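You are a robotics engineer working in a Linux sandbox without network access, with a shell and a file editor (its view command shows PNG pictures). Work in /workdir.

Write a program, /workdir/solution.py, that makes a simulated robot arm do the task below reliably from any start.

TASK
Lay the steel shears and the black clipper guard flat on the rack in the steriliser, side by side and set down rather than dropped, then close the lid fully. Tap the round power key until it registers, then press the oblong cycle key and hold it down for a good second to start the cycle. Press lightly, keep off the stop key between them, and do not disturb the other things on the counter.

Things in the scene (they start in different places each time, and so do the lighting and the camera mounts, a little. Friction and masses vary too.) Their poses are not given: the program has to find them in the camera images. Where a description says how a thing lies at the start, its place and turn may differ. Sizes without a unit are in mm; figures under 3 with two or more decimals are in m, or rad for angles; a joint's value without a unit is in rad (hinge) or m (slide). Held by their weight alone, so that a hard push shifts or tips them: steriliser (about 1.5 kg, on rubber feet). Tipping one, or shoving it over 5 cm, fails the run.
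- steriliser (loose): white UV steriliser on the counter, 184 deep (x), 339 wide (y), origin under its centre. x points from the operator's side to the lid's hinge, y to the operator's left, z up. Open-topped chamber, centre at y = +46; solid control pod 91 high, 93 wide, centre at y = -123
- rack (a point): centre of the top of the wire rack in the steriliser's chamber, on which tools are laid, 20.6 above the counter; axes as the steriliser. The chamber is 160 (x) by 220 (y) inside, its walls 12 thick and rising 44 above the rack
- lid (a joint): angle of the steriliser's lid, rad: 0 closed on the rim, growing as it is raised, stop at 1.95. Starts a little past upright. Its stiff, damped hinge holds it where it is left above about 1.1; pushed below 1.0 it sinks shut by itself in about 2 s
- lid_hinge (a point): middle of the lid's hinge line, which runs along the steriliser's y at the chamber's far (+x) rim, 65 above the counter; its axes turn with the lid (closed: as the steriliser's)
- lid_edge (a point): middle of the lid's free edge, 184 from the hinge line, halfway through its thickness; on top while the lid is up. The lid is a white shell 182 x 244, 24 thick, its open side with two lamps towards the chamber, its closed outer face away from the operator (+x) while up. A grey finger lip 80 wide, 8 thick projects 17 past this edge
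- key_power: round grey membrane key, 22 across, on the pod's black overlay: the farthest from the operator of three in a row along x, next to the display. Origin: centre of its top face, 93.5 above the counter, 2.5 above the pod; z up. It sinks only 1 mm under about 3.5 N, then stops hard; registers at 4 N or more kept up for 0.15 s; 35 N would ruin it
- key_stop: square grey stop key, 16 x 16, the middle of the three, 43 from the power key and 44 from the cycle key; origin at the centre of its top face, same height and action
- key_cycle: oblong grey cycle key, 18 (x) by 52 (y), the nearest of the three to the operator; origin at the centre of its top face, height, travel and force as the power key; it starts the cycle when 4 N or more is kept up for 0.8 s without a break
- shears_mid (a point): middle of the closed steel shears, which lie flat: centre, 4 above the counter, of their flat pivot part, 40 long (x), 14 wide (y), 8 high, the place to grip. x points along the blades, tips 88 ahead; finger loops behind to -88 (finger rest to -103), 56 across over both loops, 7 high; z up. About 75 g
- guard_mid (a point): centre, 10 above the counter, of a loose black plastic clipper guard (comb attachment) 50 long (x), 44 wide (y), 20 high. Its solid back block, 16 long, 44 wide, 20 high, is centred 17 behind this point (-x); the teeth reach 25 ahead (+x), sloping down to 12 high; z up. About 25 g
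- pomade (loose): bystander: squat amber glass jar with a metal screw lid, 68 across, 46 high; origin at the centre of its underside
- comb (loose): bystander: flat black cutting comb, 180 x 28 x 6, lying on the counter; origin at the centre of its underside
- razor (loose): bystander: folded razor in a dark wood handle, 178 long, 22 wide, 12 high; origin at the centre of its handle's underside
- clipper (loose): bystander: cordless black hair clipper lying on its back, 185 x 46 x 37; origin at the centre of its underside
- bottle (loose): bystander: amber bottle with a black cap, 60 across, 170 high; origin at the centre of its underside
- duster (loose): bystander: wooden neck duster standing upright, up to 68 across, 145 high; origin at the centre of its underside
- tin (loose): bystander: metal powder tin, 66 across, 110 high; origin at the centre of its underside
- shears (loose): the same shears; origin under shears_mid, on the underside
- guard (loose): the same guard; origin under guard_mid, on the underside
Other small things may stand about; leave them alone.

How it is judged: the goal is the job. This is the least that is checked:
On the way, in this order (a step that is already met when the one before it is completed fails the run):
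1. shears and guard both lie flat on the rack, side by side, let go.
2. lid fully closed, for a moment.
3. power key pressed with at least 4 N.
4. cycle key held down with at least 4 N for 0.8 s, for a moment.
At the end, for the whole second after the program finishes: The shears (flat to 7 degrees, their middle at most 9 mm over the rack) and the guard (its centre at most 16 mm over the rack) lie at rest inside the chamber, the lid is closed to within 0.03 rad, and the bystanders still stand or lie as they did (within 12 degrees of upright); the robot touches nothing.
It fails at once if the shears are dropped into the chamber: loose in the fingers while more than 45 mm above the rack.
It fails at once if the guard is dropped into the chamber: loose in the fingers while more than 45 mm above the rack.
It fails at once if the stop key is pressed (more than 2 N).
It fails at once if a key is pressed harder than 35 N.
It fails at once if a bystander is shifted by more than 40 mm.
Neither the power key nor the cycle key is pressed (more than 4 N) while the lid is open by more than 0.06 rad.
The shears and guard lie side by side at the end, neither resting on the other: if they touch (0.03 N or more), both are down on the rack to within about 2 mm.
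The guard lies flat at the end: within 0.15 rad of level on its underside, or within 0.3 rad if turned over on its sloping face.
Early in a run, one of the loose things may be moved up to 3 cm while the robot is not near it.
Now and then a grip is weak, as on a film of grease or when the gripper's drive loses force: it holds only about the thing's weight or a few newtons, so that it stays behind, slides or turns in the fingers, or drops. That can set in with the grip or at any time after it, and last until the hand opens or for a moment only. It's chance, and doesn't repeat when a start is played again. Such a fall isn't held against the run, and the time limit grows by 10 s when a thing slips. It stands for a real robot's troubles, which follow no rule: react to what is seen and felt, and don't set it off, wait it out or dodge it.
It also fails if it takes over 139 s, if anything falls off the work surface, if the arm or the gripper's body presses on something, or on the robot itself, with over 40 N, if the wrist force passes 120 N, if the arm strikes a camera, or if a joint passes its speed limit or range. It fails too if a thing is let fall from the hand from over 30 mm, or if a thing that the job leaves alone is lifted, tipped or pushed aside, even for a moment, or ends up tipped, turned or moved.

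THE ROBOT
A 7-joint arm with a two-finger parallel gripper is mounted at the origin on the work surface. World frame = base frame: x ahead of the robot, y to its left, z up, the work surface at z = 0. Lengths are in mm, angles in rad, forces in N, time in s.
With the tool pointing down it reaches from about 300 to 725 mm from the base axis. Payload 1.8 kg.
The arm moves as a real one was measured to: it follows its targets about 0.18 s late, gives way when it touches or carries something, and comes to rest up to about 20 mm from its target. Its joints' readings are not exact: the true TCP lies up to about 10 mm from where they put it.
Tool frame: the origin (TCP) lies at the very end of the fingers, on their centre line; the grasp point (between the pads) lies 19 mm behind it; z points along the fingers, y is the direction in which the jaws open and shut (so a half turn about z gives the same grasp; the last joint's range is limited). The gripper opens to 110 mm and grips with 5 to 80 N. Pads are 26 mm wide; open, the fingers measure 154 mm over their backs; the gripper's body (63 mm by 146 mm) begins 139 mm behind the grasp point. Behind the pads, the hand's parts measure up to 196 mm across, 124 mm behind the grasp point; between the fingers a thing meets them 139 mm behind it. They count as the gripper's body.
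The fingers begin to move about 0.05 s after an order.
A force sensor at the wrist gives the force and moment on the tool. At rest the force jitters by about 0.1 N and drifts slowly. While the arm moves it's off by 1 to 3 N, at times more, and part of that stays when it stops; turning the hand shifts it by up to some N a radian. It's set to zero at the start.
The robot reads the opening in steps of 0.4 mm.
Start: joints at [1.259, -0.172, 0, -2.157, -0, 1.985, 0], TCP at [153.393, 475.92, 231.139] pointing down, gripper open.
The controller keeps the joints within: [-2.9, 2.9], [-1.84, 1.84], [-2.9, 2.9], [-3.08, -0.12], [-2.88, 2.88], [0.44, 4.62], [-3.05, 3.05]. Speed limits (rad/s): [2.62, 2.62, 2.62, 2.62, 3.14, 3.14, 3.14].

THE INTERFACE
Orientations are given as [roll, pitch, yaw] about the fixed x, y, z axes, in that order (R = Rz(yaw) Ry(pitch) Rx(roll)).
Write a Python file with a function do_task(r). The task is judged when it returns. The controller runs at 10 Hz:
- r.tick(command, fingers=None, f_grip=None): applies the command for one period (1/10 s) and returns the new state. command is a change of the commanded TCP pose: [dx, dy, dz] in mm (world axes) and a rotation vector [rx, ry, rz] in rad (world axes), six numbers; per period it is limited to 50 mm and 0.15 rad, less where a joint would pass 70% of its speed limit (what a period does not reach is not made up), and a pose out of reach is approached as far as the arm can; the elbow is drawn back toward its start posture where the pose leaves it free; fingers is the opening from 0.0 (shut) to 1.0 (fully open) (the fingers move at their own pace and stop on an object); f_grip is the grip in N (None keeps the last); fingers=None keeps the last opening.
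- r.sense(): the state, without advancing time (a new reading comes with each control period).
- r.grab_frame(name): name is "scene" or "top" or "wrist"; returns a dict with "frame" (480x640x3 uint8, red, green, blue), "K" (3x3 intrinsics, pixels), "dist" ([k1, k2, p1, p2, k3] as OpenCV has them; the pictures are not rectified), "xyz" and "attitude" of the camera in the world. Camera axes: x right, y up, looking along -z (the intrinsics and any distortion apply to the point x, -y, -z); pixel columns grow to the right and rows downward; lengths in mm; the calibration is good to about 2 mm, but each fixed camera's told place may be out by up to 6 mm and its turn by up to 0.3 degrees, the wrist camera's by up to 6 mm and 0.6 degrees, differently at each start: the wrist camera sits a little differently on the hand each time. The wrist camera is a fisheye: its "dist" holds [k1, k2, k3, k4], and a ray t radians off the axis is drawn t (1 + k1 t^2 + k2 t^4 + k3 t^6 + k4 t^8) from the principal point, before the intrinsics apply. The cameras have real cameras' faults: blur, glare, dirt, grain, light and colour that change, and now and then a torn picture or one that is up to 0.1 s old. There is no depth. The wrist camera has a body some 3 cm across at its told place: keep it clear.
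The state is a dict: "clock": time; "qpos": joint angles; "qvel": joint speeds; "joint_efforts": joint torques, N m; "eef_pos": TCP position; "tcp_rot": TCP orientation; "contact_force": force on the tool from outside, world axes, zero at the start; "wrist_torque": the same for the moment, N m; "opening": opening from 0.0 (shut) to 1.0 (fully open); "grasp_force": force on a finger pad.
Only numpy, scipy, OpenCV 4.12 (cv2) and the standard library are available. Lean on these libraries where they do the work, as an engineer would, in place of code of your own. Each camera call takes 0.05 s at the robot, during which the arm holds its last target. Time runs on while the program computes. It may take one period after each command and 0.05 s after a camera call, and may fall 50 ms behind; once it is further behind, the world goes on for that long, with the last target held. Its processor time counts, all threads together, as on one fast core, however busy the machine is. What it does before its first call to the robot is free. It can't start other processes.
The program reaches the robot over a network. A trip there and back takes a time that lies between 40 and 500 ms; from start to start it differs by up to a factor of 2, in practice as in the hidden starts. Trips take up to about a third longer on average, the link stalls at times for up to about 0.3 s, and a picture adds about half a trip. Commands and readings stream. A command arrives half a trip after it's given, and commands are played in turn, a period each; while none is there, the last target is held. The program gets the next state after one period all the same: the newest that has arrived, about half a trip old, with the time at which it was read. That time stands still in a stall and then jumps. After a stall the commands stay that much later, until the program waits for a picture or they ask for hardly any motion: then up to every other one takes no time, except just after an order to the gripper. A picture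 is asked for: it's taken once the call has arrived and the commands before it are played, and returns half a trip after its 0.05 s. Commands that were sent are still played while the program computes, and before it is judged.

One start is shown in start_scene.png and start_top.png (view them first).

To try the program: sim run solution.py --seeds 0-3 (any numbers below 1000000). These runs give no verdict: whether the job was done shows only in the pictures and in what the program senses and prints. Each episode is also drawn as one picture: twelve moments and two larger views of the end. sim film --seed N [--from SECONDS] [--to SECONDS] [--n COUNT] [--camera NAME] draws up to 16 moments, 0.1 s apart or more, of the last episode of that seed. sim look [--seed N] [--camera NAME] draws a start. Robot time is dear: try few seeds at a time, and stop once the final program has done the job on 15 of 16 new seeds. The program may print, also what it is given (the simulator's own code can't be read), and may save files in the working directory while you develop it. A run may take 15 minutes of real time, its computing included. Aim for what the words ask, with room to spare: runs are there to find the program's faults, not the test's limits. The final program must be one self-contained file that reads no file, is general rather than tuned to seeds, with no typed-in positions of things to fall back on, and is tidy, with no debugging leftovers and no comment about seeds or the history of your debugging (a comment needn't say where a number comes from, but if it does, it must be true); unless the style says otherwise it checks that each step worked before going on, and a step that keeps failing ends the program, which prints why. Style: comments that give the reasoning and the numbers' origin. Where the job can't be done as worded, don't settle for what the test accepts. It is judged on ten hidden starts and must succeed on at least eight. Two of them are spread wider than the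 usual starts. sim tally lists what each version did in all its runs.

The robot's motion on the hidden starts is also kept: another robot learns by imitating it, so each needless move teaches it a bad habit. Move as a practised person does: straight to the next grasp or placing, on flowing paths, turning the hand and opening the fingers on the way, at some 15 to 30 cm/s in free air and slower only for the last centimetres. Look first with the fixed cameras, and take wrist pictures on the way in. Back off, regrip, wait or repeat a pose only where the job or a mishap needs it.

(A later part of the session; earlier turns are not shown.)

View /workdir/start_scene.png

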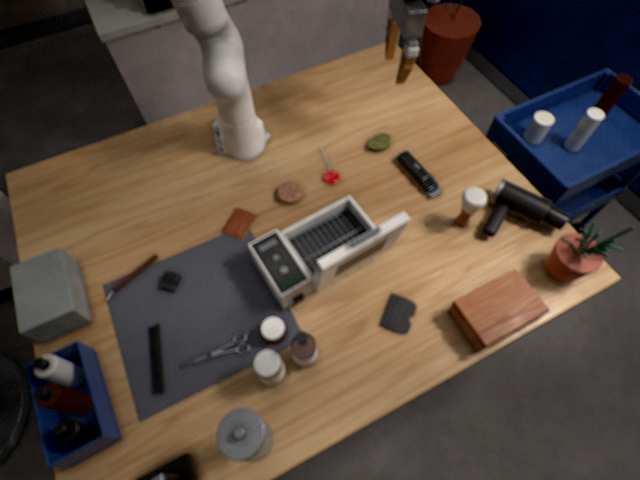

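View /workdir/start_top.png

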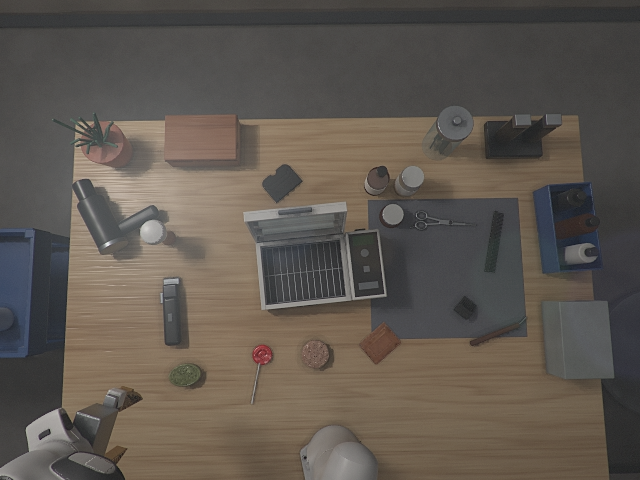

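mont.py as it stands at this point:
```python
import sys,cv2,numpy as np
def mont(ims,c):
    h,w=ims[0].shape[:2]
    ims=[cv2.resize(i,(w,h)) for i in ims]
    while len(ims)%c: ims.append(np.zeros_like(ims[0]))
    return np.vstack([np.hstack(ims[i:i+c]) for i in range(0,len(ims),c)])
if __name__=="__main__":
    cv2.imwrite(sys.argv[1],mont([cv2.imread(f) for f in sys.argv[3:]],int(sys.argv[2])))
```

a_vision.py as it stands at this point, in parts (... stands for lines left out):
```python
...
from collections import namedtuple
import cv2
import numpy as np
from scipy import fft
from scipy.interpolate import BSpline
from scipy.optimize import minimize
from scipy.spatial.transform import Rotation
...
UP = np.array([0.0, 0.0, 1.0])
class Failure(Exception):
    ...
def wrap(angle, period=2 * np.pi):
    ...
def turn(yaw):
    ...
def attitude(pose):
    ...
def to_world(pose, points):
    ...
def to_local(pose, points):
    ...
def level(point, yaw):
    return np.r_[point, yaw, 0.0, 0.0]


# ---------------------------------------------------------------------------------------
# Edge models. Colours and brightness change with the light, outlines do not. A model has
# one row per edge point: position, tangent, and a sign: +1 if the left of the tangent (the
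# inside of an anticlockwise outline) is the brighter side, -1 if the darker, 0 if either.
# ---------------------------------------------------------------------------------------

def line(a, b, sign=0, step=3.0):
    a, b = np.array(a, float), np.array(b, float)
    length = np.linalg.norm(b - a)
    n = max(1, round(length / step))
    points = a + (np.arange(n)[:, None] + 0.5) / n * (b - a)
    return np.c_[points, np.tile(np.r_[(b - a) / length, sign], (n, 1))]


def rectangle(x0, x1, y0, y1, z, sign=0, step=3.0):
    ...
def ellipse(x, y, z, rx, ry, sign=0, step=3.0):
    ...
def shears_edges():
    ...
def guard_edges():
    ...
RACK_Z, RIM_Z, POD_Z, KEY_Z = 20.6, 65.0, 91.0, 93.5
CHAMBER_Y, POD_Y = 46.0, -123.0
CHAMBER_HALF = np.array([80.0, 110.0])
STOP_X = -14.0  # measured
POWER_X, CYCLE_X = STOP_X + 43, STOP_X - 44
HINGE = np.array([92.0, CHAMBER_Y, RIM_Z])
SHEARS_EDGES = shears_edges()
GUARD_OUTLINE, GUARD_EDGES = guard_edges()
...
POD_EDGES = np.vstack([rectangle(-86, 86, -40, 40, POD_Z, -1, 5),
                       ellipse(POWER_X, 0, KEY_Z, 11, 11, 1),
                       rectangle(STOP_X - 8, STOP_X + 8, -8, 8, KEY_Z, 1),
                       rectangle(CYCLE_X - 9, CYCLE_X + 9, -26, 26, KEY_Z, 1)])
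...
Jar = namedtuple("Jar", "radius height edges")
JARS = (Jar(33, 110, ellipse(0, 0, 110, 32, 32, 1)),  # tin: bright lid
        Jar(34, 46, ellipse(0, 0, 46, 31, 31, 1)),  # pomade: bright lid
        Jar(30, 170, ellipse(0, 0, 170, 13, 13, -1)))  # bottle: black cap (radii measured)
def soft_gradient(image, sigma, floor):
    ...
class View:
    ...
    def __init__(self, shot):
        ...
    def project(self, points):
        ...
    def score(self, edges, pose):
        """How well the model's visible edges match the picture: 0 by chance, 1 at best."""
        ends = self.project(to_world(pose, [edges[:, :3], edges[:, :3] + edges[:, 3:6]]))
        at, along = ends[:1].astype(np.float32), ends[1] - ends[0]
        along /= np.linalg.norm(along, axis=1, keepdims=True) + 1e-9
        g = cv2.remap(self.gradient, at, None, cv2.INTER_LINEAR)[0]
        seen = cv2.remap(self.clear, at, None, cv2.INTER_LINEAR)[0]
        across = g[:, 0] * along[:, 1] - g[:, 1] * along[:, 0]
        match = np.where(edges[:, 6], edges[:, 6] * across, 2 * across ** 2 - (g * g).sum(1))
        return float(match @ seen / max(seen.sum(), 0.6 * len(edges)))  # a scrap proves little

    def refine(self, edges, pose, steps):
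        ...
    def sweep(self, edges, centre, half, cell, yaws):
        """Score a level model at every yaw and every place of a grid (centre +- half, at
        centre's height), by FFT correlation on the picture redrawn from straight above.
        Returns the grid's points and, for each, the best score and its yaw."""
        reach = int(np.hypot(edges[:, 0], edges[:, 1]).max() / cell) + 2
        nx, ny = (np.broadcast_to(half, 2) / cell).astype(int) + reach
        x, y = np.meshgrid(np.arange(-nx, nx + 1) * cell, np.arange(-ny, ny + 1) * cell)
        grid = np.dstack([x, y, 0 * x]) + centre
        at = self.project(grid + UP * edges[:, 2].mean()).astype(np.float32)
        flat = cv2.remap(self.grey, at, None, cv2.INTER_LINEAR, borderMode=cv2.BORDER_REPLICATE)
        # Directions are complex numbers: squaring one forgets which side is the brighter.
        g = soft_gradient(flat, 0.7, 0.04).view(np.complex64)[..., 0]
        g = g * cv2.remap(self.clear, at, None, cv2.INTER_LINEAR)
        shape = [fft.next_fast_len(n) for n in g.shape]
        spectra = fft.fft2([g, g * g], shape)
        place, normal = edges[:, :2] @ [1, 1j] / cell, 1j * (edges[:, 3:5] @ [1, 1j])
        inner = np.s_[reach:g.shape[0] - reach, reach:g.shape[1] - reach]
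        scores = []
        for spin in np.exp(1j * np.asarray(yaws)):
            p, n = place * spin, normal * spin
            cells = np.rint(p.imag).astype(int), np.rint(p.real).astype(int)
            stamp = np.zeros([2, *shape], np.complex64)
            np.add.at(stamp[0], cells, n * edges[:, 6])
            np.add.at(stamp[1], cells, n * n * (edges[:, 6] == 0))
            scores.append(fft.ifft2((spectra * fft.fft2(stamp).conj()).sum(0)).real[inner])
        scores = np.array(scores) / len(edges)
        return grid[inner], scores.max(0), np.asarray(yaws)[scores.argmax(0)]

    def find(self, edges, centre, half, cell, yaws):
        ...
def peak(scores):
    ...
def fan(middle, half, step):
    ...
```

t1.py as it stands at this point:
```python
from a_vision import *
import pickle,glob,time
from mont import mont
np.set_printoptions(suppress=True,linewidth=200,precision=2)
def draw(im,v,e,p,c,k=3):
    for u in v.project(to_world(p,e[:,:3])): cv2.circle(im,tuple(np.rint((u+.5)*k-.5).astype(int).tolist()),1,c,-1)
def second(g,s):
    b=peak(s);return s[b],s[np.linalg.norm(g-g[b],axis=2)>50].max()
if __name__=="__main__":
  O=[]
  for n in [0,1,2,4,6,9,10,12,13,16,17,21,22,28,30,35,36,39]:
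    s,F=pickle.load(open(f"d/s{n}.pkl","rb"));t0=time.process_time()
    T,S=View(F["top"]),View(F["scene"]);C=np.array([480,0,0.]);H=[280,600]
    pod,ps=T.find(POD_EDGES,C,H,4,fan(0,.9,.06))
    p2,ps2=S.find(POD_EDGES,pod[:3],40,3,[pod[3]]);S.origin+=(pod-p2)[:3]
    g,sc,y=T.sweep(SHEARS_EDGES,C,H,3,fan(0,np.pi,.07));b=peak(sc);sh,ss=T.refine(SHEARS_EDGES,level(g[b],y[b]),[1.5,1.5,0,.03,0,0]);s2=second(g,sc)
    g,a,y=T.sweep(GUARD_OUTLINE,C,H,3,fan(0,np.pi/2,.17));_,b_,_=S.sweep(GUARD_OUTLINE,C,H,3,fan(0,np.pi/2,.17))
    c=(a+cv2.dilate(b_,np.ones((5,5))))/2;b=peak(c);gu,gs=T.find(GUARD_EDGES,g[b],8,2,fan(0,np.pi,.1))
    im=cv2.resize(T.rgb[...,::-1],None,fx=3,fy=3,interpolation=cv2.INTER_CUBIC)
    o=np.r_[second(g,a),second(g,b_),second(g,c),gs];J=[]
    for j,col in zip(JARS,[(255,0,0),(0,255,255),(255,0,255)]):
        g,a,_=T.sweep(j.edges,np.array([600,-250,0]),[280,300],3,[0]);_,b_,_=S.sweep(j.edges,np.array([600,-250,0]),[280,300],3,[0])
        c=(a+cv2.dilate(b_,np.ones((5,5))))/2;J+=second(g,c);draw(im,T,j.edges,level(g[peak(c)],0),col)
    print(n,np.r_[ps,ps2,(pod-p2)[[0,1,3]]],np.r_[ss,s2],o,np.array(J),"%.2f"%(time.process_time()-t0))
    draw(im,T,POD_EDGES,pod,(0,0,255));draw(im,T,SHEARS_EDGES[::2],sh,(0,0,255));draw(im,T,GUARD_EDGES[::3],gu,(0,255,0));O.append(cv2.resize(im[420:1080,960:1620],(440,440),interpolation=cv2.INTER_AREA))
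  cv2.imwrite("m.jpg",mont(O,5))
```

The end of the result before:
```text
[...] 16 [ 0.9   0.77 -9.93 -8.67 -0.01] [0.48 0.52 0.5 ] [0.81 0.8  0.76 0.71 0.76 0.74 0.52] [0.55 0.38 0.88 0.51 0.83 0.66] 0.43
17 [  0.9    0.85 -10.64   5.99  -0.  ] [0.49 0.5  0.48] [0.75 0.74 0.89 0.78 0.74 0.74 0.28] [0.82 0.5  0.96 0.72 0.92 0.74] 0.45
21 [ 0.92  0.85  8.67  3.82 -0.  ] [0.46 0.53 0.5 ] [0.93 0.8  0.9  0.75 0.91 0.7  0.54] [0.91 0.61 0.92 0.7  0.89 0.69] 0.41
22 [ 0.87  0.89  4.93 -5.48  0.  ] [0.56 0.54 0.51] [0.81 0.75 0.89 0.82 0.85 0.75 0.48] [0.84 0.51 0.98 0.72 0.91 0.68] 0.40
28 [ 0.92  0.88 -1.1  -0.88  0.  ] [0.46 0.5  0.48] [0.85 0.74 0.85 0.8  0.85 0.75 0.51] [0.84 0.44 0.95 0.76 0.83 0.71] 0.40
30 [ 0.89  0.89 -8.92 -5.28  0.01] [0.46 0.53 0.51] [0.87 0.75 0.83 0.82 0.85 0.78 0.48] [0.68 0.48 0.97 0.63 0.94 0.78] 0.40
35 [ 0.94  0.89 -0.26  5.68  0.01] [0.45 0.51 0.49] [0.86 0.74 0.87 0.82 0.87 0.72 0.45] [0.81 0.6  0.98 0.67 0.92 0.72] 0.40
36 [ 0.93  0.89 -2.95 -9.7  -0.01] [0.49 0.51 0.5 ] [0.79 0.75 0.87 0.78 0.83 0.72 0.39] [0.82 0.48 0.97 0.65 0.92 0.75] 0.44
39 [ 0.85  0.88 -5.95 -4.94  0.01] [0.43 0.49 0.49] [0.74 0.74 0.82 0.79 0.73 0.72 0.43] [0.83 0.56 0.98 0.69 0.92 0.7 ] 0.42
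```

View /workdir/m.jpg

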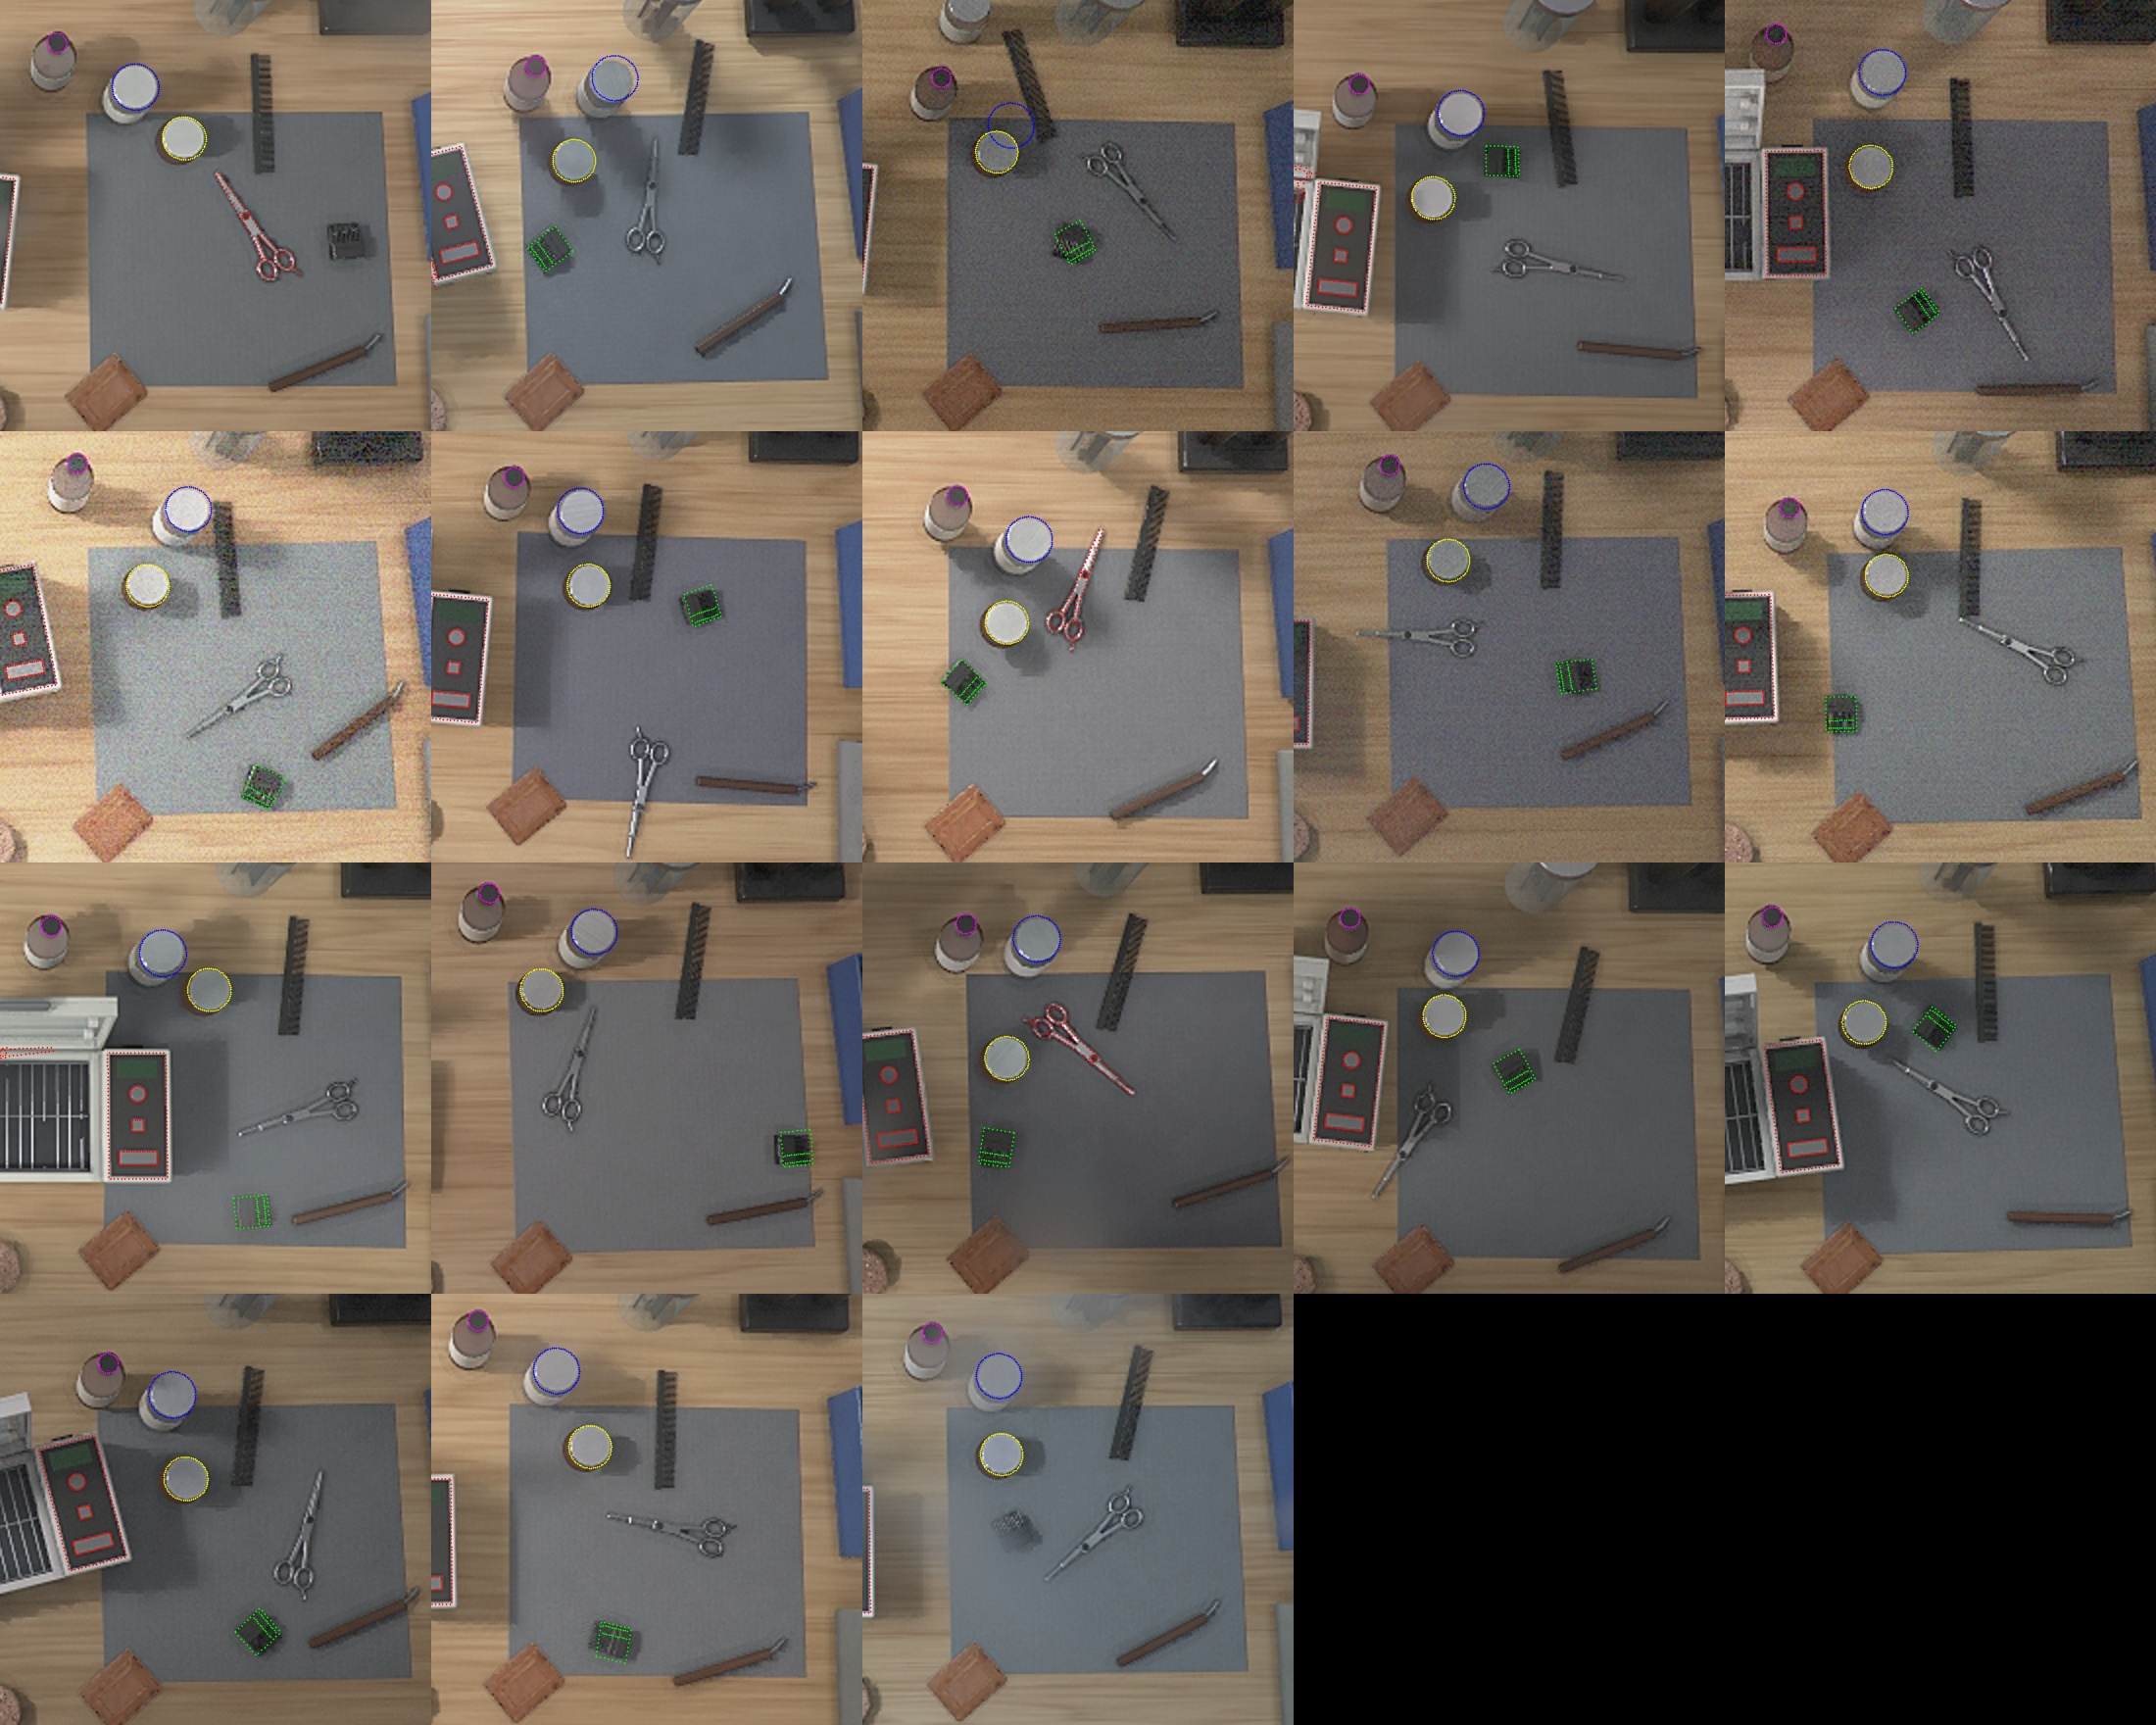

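```bash
cd /workdir; python3 - <<'E'
s=open("a_vision.py").read()
s=s.replace("""-1 if the darker, 0 if either.
""","""-1 if the darker, 0 if either.
# BLANK marks a point that should show no edge at all, which keeps clutter from matching.
""").replace("def line(a,","BLANK = 2\n\n\ndef line(a,")
s=s.replace("""        match = np.where(edges[:, 6], edges[:, 6] * across, 2 * across ** 2 - (g * g).sum(1))
""","""        sign, energy = edges[:, 6], (g * g).sum(1)
        match = np.where(sign == BLANK, -energy,
                         np.where(sign == 0, 2 * across ** 2 - energy, sign * across))
""")
s=s.replace("[g, g * g]","[g, g * g, g * g.conj()]").replace("[2, *shape]","[3, *shape]")
s=s.replace("""            np.add.at(stamp[0], cells, n * edges[:, 6])
            np.add.at(stamp[1], cells, n * n * (edges[:, 6] == 0))
""","""            np.add.at(stamp, (layer, *cells), np.choose(layer, [sign * n, n * n, -1]))
""").replace("        scores = []\n","        sign = edges[:, 6]\n        layer = (sign == 0) + 2 * (sign == BLANK)\n        scores = []\n")
open("a_vision.py","w").write(s)
E
cat > t2.py <<'E'
from t1 import *
def she(sg,blank,w=0):
    parts = [ellipse(12, 0, 8, 5, 5, -1, 3)]
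    for side, loop_x in ((1, -69), (-1, -72)):
        parts += [line((20, 5.5 * side, 6), (88, 3 * side, 6),-side*sg,4),
                  line((-20, 7 * side, 7), (4, 7 * side, 7),-side*sg),
                  line((-20, 7.5 * side, 6), (-54, 14 * side, 6),-side*sg,4),
                  line((-28, 2.5 * side, 6), (-56, 7.5 * side, 6),side*sg,4),
                  ellipse(loop_x, 14.7 * side, 5, 17, 14, sg, 4),
                  ellipse(loop_x, 14.7 * side, 5, 11, 8,-sg,2.5)]
        if blank: parts+=[line((-45,26*side,0),(95,16*side,0),2,blank)]
    return np.vstack(parts)
V=[she(1,0),she(1,8),she(0,8),she(0,5)]
C=np.array([480,0,0.]);H=[280,600]
for n in [0,1,2,4,6,9,10,12,13,16,17,21,22,28,30,35,36,39]:
    s,F=pickle.load(open(f"d/s{n}.pkl","rb"))
    T,S=View(F["top"]),View(F["scene"])
    pod,ps=T.find(POD_EDGES,C,H,4,fan(0,.9,.06))
    p2,ps2=S.find(POD_EDGES,pod[:3],40,3,[pod[3]]);S.origin+=(pod-p2)[:3]
    o=""
    for e in V:
        g,sc,y=T.sweep(e,C,H,2.5,fan(0,np.pi,.07));o+="%4d %4d %.2f %.2f |"%(*g[peak(sc)][:2],*second(g,sc))
    G=np.vstack([GUARD_OUTLINE,ellipse(0,0,14,52,52,2,5)])
    g,a,y=T.sweep(G,C,H,3,fan(0,np.pi/2,.17));_,b,_=S.sweep(G,C,H,3,fan(0,np.pi/2,.17));c=(a+cv2.dilate(b,np.ones((3,3))))/2
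    o+="|%4d %4d %.2f %.2f |"%(*g[peak(c)][:2],*second(g,c))
    D=[]
    for v in (T,S):
        fl=np.log(12+cv2.remap(v.rgb.max(2).astype(np.float32),v.project(g+14*UP).astype(np.float32),None,1))
        ring=cv2.circle(np.zeros((31,31),np.uint8),(15,15),15,1,1)
        D.append(cv2.erode(cv2.blur(fl,(7,7)),ring)-cv2.blur(fl,(11,11)))
    for d in (*D,c+.3*np.clip(D[0],-1,.3)+.3*np.clip(D[1],-1,.6)):o+="%4d %4d %.2f %.2f |"%(*g[peak(d)][:2],*second(g,d))
    print("%2d"%n,o)
E
python3 t2.py; python3 - <<'E'
import cv2
from mont import mont
cv2.imwrite("/workdir/m.jpg",mont([cv2.resize(cv2.imread(f"/workdir/L/t{s}.png")[100:480,50:620],None,fx=.55,fy=.55,interpolation=cv2.INTER_AREA) for s in range(42)],6))
E
```

View /workdir/m.jpg

```text
 0  537 -342 0.40 0.36 | 537 -342 0.32 0.29 | 537 -342 0.47 0.29 | 537 -342 0.43 0.26 || 273  192 0.37 0.33 | 507 -486 0.40 0.25 | 513 -489 0.36 0.35 | 510 -483 0.51 0.38 |
 1  577   60 0.38 0.37 | 550  -37 0.27 0.26 | 570 -295 0.40 0.32 | 570 -295 0.36 0.26 || 492 -141 0.44 0.33 | 489 -141 0.41 0.16 | 498 -144 0.66 0.29 | 492 -141 0.71 0.36 |
 2  630   82 0.38 0.37 | 677  187 0.26 0.25 | 592 -397 0.40 0.32 | 592 -397 0.35 0.27 || 516 -297 0.36 0.36 | 513 -300 0.27 0.21 | 525 -300 0.57 0.37 | 519 -297 0.58 0.36 |
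 4  527   15 0.38 0.37 | 515  -72 0.27 0.24 | 485 -352 0.38 0.33 | 485 -352 0.34 0.26 || 639 -264 0.39 0.37 | 642 -267 0.36 0.33 | 651 -270 0.80 0.45 | 639 -264 0.62 0.39 |
 6  422 -380 0.42 0.38 | 422 -380 0.32 0.26 | 422 -380 0.47 0.29 | 422 -380 0.42 0.22 || 414 -261 0.48 0.41 | 417 -264 0.56 0.35 | 423 -264 0.91 0.55 | 417 -261 0.74 0.46 |
 9  537   87 0.36 0.35 | 580  -45 0.25 0.21 | 462 -320 0.39 0.26 | 462 -320 0.35 0.22 || 273  192 0.40 0.38 | 345 -351 0.42 0.17 | 759  -66 0.84 0.68 | 345 -351 0.64 0.34 |
10  600  105 0.37 0.36 | 445 -317 0.28 0.26 | 307 -295 0.42 0.31 | 307 -295 0.37 0.28 || 591 -378 0.49 0.41 | 594 -384 0.64 0.19 | 600 -390 1.08 0.47 | 591 -384 0.75 0.40 |
12  487  372 0.38 0.37 | 462  117 0.27 0.26 | 642 -302 0.45 0.32 | 642 -302 0.39 0.27 || 495 -126 0.48 0.29 | 492 -129 0.66 0.18 | 498 -132 0.71 0.34 | 495 -126 0.75 0.33 |
13  497  142 0.37 0.37 | 480   12 0.27 0.23 | 565 -142 0.36 0.30 | 565 -142 0.31 0.25 || 501 -378 0.48 0.36 | 501 -381 0.47 0.12 | 507 -384 1.06 0.39 | 501 -378 0.75 0.32 |
16  447   52 0.39 0.38 | 547 -387 0.25 0.25 | 550 -387 0.40 0.31 | 550 -387 0.36 0.24 || 462 -126 0.39 0.34 | 456 -132 0.50 0.24 | 459 -129 0.38 0.22 | 459 -126 0.59 0.39 |
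17  467 -107 0.37 0.37 | 470 -197 0.29 0.25 | 475 -197 0.32 0.31 | 475 -197 0.28 0.27 || 261  195 0.37 0.35 | 759  -18 0.37 0.20 | 351 -324 0.85 0.52 | 345 -321 0.56 0.43 |
21  492  165 0.39 0.35 | 530   72 0.27 0.26 | 582 -207 0.38 0.32 | 582 -207 0.34 0.28 || 450 -510 0.47 0.38 | 447 -513 0.66 0.19 | 456 -516 0.66 0.58 | 450 -510 0.73 0.32 |
22  577 -285 0.40 0.37 | 577 -285 0.31 0.26 | 577 -285 0.48 0.30 | 577 -285 0.44 0.26 || 444 -147 0.41 0.39 | 441 -150 0.30 0.22 | 453 -150 0.61 0.43 | 444 -147 0.63 0.38 |
28  572   10 0.39 0.37 | 535  -75 0.27 0.25 | 455 -120 0.40 0.29 | 455 -120 0.35 0.25 || 573 -276 0.48 0.39 | 570 -282 0.43 0.26 | 573 -282 0.66 0.47 | 573 -279 0.74 0.42 |
30  525 -130 0.37 0.37 | 527 -130 0.29 0.26 | 530 -287 0.42 0.31 | 530 -287 0.38 0.27 || 621 -282 0.43 0.36 | 624 -291 0.40 0.20 | 627 -294 0.54 0.46 | 621 -285 0.63 0.45 |
35  565  -37 0.38 0.36 | 560 -132 0.26 0.24 | 520 -412 0.40 0.31 | 520 -412 0.37 0.26 || 372 -330 0.49 0.33 | 366 -333 0.53 0.18 | 372 -336 0.73 0.25 | 372 -333 0.76 0.34 |
36  480  102 0.38 0.38 | 477  -32 0.26 0.25 | 652  190 0.33 0.32 | 652  190 0.27 0.27 || 351 -264 0.43 0.34 | 351 -267 0.30 0.14 | 360 -264 0.70 0.43 | 351 -264 0.68 0.38 |
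39  475   92 0.39 0.36 | 495 -330 0.29 0.27 | 495 -327 0.44 0.31 | 495 -327 0.40 0.27 || 513 -210 0.37 0.37 | 513 -219 0.24 0.22 | 519 -210 0.81 0.47 | 513 -213 0.61 0.35 |
```

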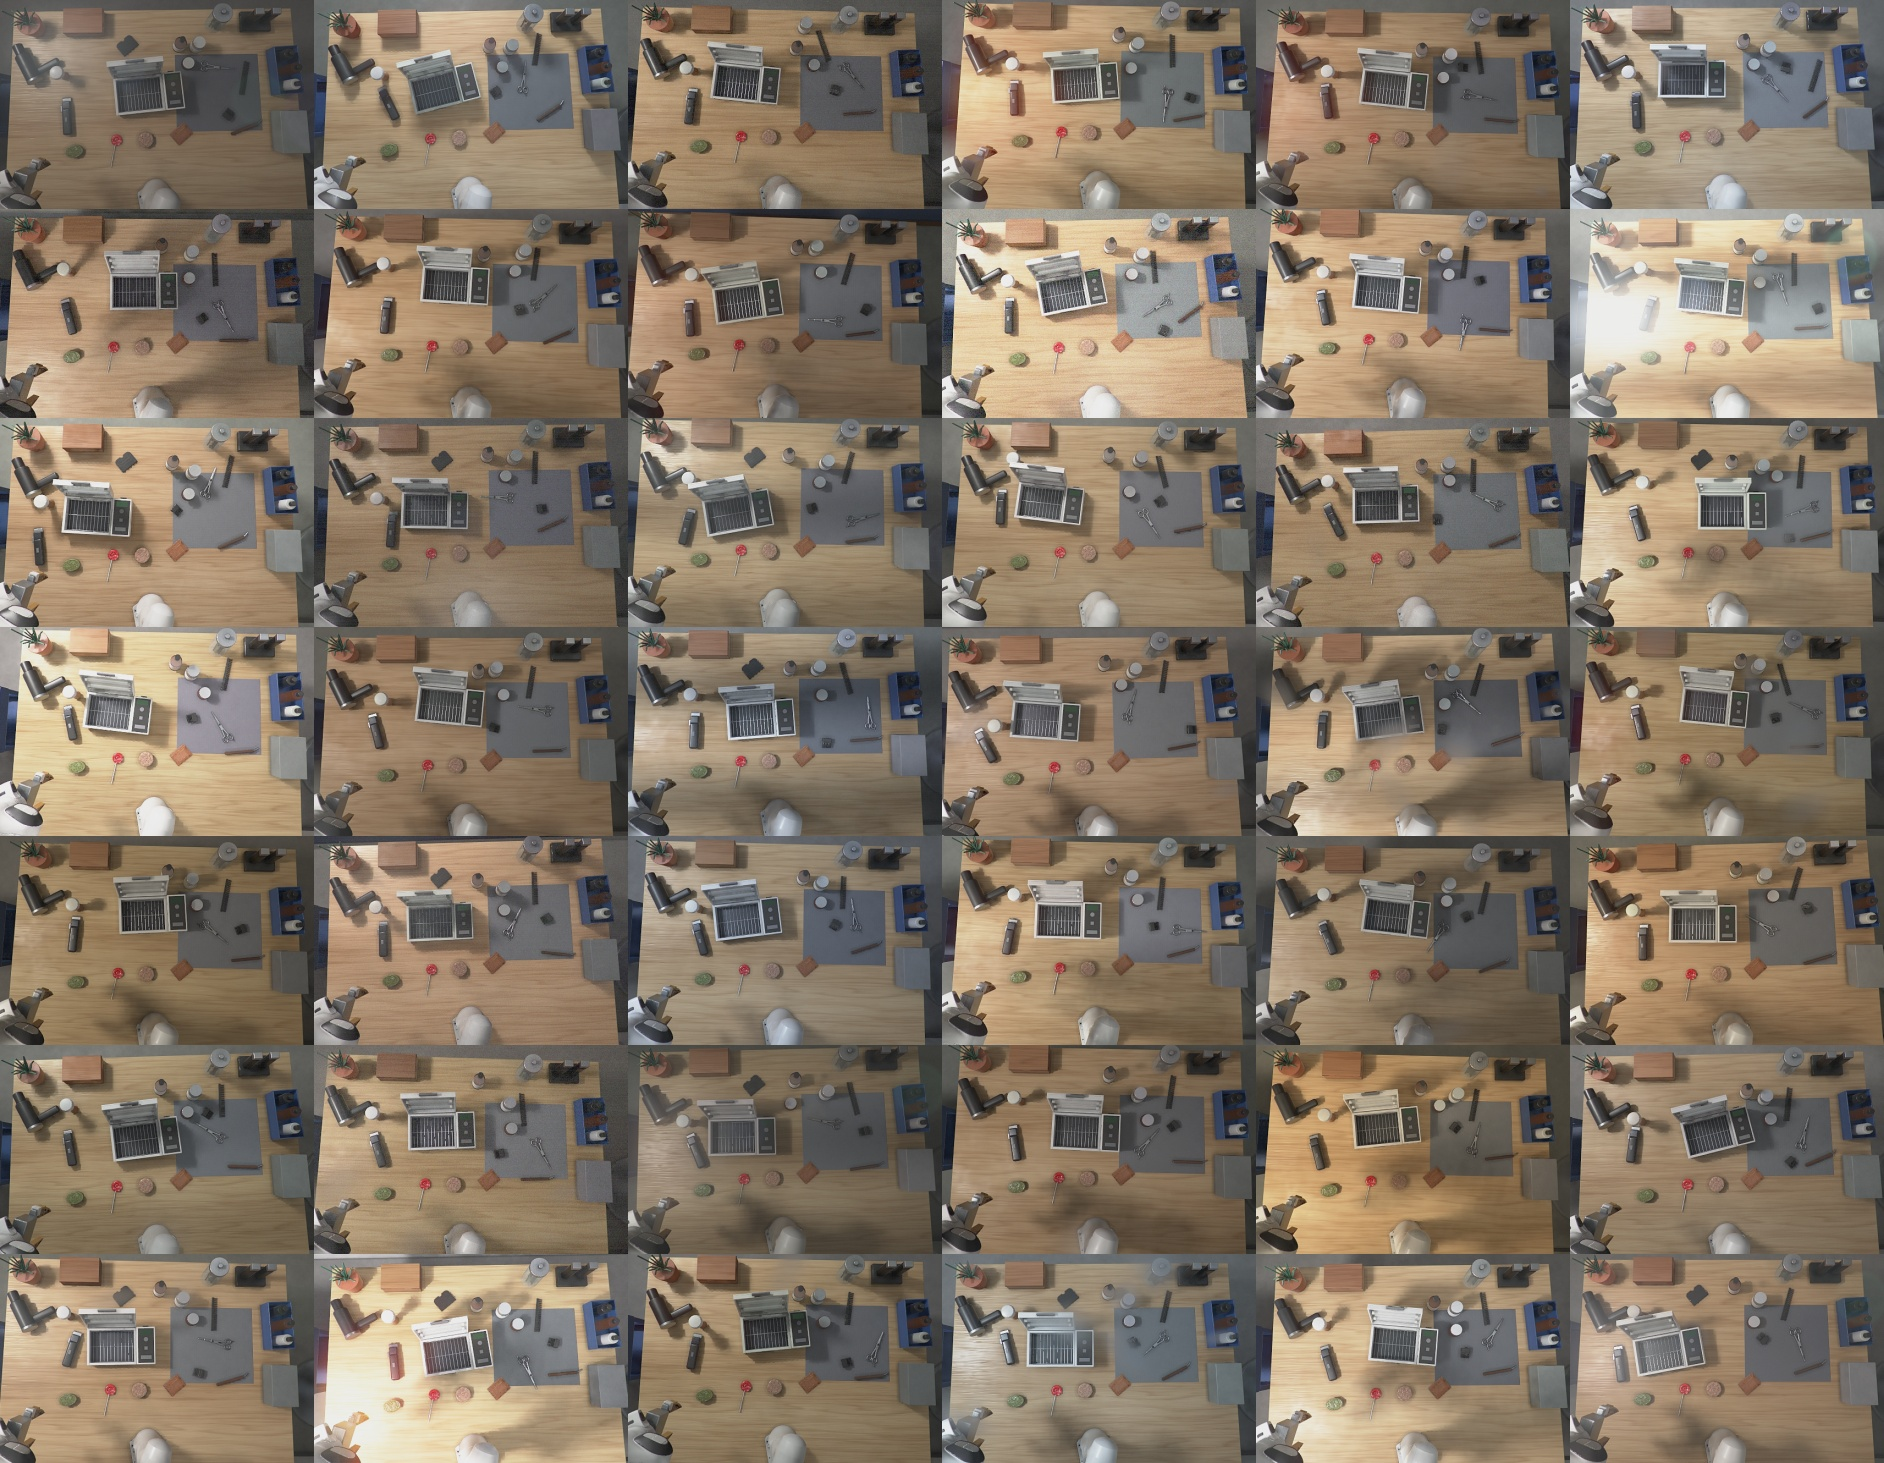

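```bash
cd /workdir; cat > t2.py <<'E'
from t1 import *
def she(sg,blank,w=0):
    parts = [ellipse(12, 0, 8, 5, 5, -1, 3)]
    for side, loop_x in ((1, -69), (-1, -72)):
        parts += [line((20, 5.5 * side, 6), (88, 3 * side, 6),-side*w,4),
                  line((-20, 7 * side, 7), (4, 7 * side, 7),-side*w),
                  line((-20, 7.5 * side, 6), (-54, 14 * side, 6),side*sg,4),
                  line((-28, 2.5 * side, 6), (-56, 7.5 * side, 6),-side*sg,4),
                  ellipse(loop_x, 14.7 * side, 5, 17, 14, sg, 4),
                  ellipse(loop_x, 14.7 * side, 5, 11, 8,-sg,2.5)]
        if blank: parts+=[line((-45,26*side,0),(95,16*side,0),2,blank)]
    return np.vstack(parts)
V=[she(1,8,1),she(1,8),she(0,8)]
C=np.array([480,-300,0.]);H=[250,290]
s,F0=pickle.load(open(f"d/s1.pkl","rb"))
import os
for n in range(42):
    T=View(dict(F0["top"],frame=cv2.imread(f"L/t{n}.png")[...,::-1].copy()))
    if os.path.exists(f"d/s{n}.pkl") and n:T=View(pickle.load(open(f"d/s{n}.pkl","rb"))[1]["top"])
    o=""
    for e in V:
        g,sc,y=T.sweep(e,C,H,2.5,fan(0,np.pi,.07));o+="%4d %4d %.2f %.2f |"%(*g[peak(sc)][:2],*second(g,sc))
    print("%2d"%n,o)
L,P=pickle.load(open("d/p2.pkl","rb"))
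for i in range(2,10):
    v=View(P[i][1]);print(i,*[np.r_[v.find(e,np.array([570,-320,0]),40,2,fan(-.15,.3,.05))][[0,1,3,6]] for e in V],np.r_[v.find(GUARD_EDGES,np.array([500,-140,0]),50,1.5,fan(0,np.pi,.1))])
# finger outline in tool coordinates, on the plane x=13
O=[]
for n,f,s in (P[1],P[2],P[7]):
    v=View(f);R=Rotation.from_euler("xyz",s["tcp_rot"]).as_matrix()
    y,z=np.meshgrid(np.arange(-120,120,.25),np.arange(20,-160,-.25));im=cv2.remap(v.rgb,v.project(np.dstack([0*y+13,y,z])@R.T+s["eef_pos"]).astype(np.float32),None,2)[...,::-1].copy()
    for a in range(0,960,80):
        for b in range(0,720,80):cv2.circle(im,(a,b),2,(0,0,255),-1)
    O.append(im)
cv2.imwrite("m.jpg",mont(O,2))
E
python3 t2.py
```

View /workdir/m.jpg

```text
 0  620 -335 0.49 0.29 | 620 -335 0.49 0.36 | 620 -335 0.38 0.30 |
 1  572 -292 0.47 0.23 | 572 -292 0.43 0.25 | 570 -295 0.40 0.25 |
 2  590 -395 0.42 0.23 | 592 -397 0.53 0.22 | 592 -397 0.40 0.22 |
 3  417 -357 0.44 0.28 | 417 -357 0.42 0.31 | 422 -360 0.38 0.30 |
 4  482 -352 0.29 0.24 | 485 -352 0.38 0.25 | 485 -352 0.38 0.30 |
 5  505 -272 0.37 0.20 | 507 -275 0.35 0.22 | 507 -270 0.35 0.24 |
 6  422 -380 0.60 0.31 | 422 -380 0.56 0.31 | 422 -380 0.47 0.26 |
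 7  652  -10 0.29 0.28 | 577  -10 0.28 0.28 | 515 -400 0.37 0.30 |
 8  390 -217 0.54 0.23 | 390 -217 0.50 0.22 | 390 -217 0.41 0.25 |
 9  465 -317 0.39 0.23 | 465 -317 0.41 0.23 | 462 -320 0.39 0.21 |
10  307 -295 0.53 0.29 | 305 -300 0.51 0.29 | 307 -295 0.42 0.31 |
11  552 -302 0.58 0.26 | 552 -302 0.55 0.26 | 552 -302 0.44 0.25 |
12  645 -305 0.54 0.30 | 645 -305 0.54 0.30 | 642 -302 0.45 0.22 |
13  565 -145 0.38 0.24 | 565 -145 0.41 0.20 | 565 -142 0.36 0.20 |
14  447 -422 0.31 0.23 | 447 -422 0.39 0.24 | 445 -425 0.40 0.24 |
15  415 -280 0.61 0.31 | 415 -280 0.64 0.29 | 415 -280 0.55 0.27 |
16  550 -387 0.33 0.22 | 550 -385 0.37 0.24 | 550 -387 0.40 0.25 |
17  482 -382 0.31 0.28 | 470  -42 0.30 0.30 | 475 -197 0.32 0.29 |
18  450 -342 0.50 0.21 | 450 -342 0.48 0.22 | 450 -345 0.40 0.28 |
19  540 -347 0.30 0.23 | 540 -347 0.35 0.26 | 542  -72 0.32 0.32 |
20  520 -457 0.58 0.29 | 520 -457 0.55 0.26 | 520 -455 0.45 0.29 |
21  582 -202 0.35 0.20 | 582 -205 0.35 0.18 | 582 -207 0.38 0.24 |
22  577 -285 0.58 0.27 | 577 -285 0.57 0.27 | 577 -285 0.48 0.26 |
23  540 -417 0.29 0.28 | 540 -417 0.32 0.31 | 537 -420 0.34 0.33 |
24  462 -315 0.48 0.28 | 462 -315 0.47 0.34 | 462 -315 0.37 0.32 |
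25  525 -237 0.49 0.26 | 522 -237 0.45 0.25 | 522 -240 0.39 0.25 |
26  562 -377 0.57 0.25 | 562 -377 0.53 0.21 | 560 -377 0.45 0.24 |
27  470 -487 0.32 0.27 | 470 -487 0.35 0.28 | 472 -492 0.35 0.31 |
28  457 -117 0.41 0.25 | 455 -120 0.50 0.27 | 455 -120 0.40 0.28 |
29  512 -187 0.56 0.30 | 512 -187 0.54 0.30 | 512 -187 0.47 0.31 |
30  530 -287 0.50 0.25 | 530 -287 0.48 0.32 | 530 -287 0.42 0.31 |
31  400 -385 0.37 0.27 | 400 -385 0.56 0.27 | 400 -385 0.44 0.26 |
32  572 -217 0.33 0.17 | 572 -217 0.30 0.18 | 572 -217 0.31 0.22 |
33  465 -265 0.47 0.31 | 465 -265 0.45 0.33 | 467 -267 0.44 0.34 |
34  480 -340 0.36 0.28 | 482 -340 0.36 0.28 | 480 -340 0.38 0.31 |
35  517 -410 0.47 0.26 | 517 -410 0.47 0.33 | 520 -412 0.40 0.30 |
36  502  -35 0.27 0.23 | 480  -27 0.28 0.21 | 510 -352 0.30 0.28 |
37  347 -310 0.47 0.26 | 350 -312 0.50 0.29 | 347 -310 0.41 0.28 |
38  480 -495 0.53 0.27 | 480 -495 0.54 0.33 | 480 -495 0.42 0.30 |
39  495 -322 0.48 0.27 | 495 -322 0.47 0.27 | 495 -327 0.44 0.22 |
40  557 -442 0.53 0.28 | 557 -442 0.50 0.32 | 557 -442 0.45 0.32 |
41  495 -392 0.48 0.23 | 495 -395 0.52 0.24 | 492 -395 0.42 0.22 |
2 [ 570.96 -327.14   -0.18    0.62] [ 570.99 -327.13   -0.18    0.6 ] [ 571.39 -327.21   -0.17    0.5 ] [ 511.84 -150.8     0.      2.11    0.      0.      0.46]
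3 [ 569.12 -323.67   -0.18    0.43] [ 569.17 -323.55   -0.18    0.4 ] [ 570.34 -324.15   -0.17    0.34] [ 526.44 -143.08    0.      1.67    0.      0.      0.35]
4 [ 569.45 -323.4    -0.18    0.39] [ 569.25 -323.43   -0.18    0.38] [ 569.25 -323.53   -0.18    0.33] [ 530.2  -142.69    0.      2.29    0.      0.      0.31]
5 [ 565.37 -338.97   -0.27    0.32] [ 565.31 -338.85   -0.27    0.28] [ 565.83 -337.97   -0.32    0.16] [ 530.63 -142.01    0.      2.34    0.      0.      0.29]
6 [ 566.84 -340.23   -0.24    0.27] [ 566.9  -340.2    -0.25    0.25] [ 568.43 -339.96   -0.26    0.19] [ 511.58 -157.97    0.      0.62    0.      0.      0.49]
7 [ 567.68 -342.02   -0.26    0.43] [ 567.67 -342.1    -0.26    0.41] [ 568.46 -342.33   -0.26    0.35] [ 511.05 -158.79    0.      0.59    0.      0.      0.52]
8 [ 571.98 -344.05   -0.26    0.63] [ 572.15 -344.05   -0.26    0.6 ] [ 572.63 -344.22   -0.26    0.54] [ 509.85 -150.61    0.      2.11    0.      0.      0.48]
9 [ 572.14 -343.04   -0.26    0.61] [ 572.1  -343.05   -0.26    0.57] [ 572.36 -343.16   -0.26    0.53] [ 495.21 -157.34    0.      2.06    0.      0.      0.49]
```

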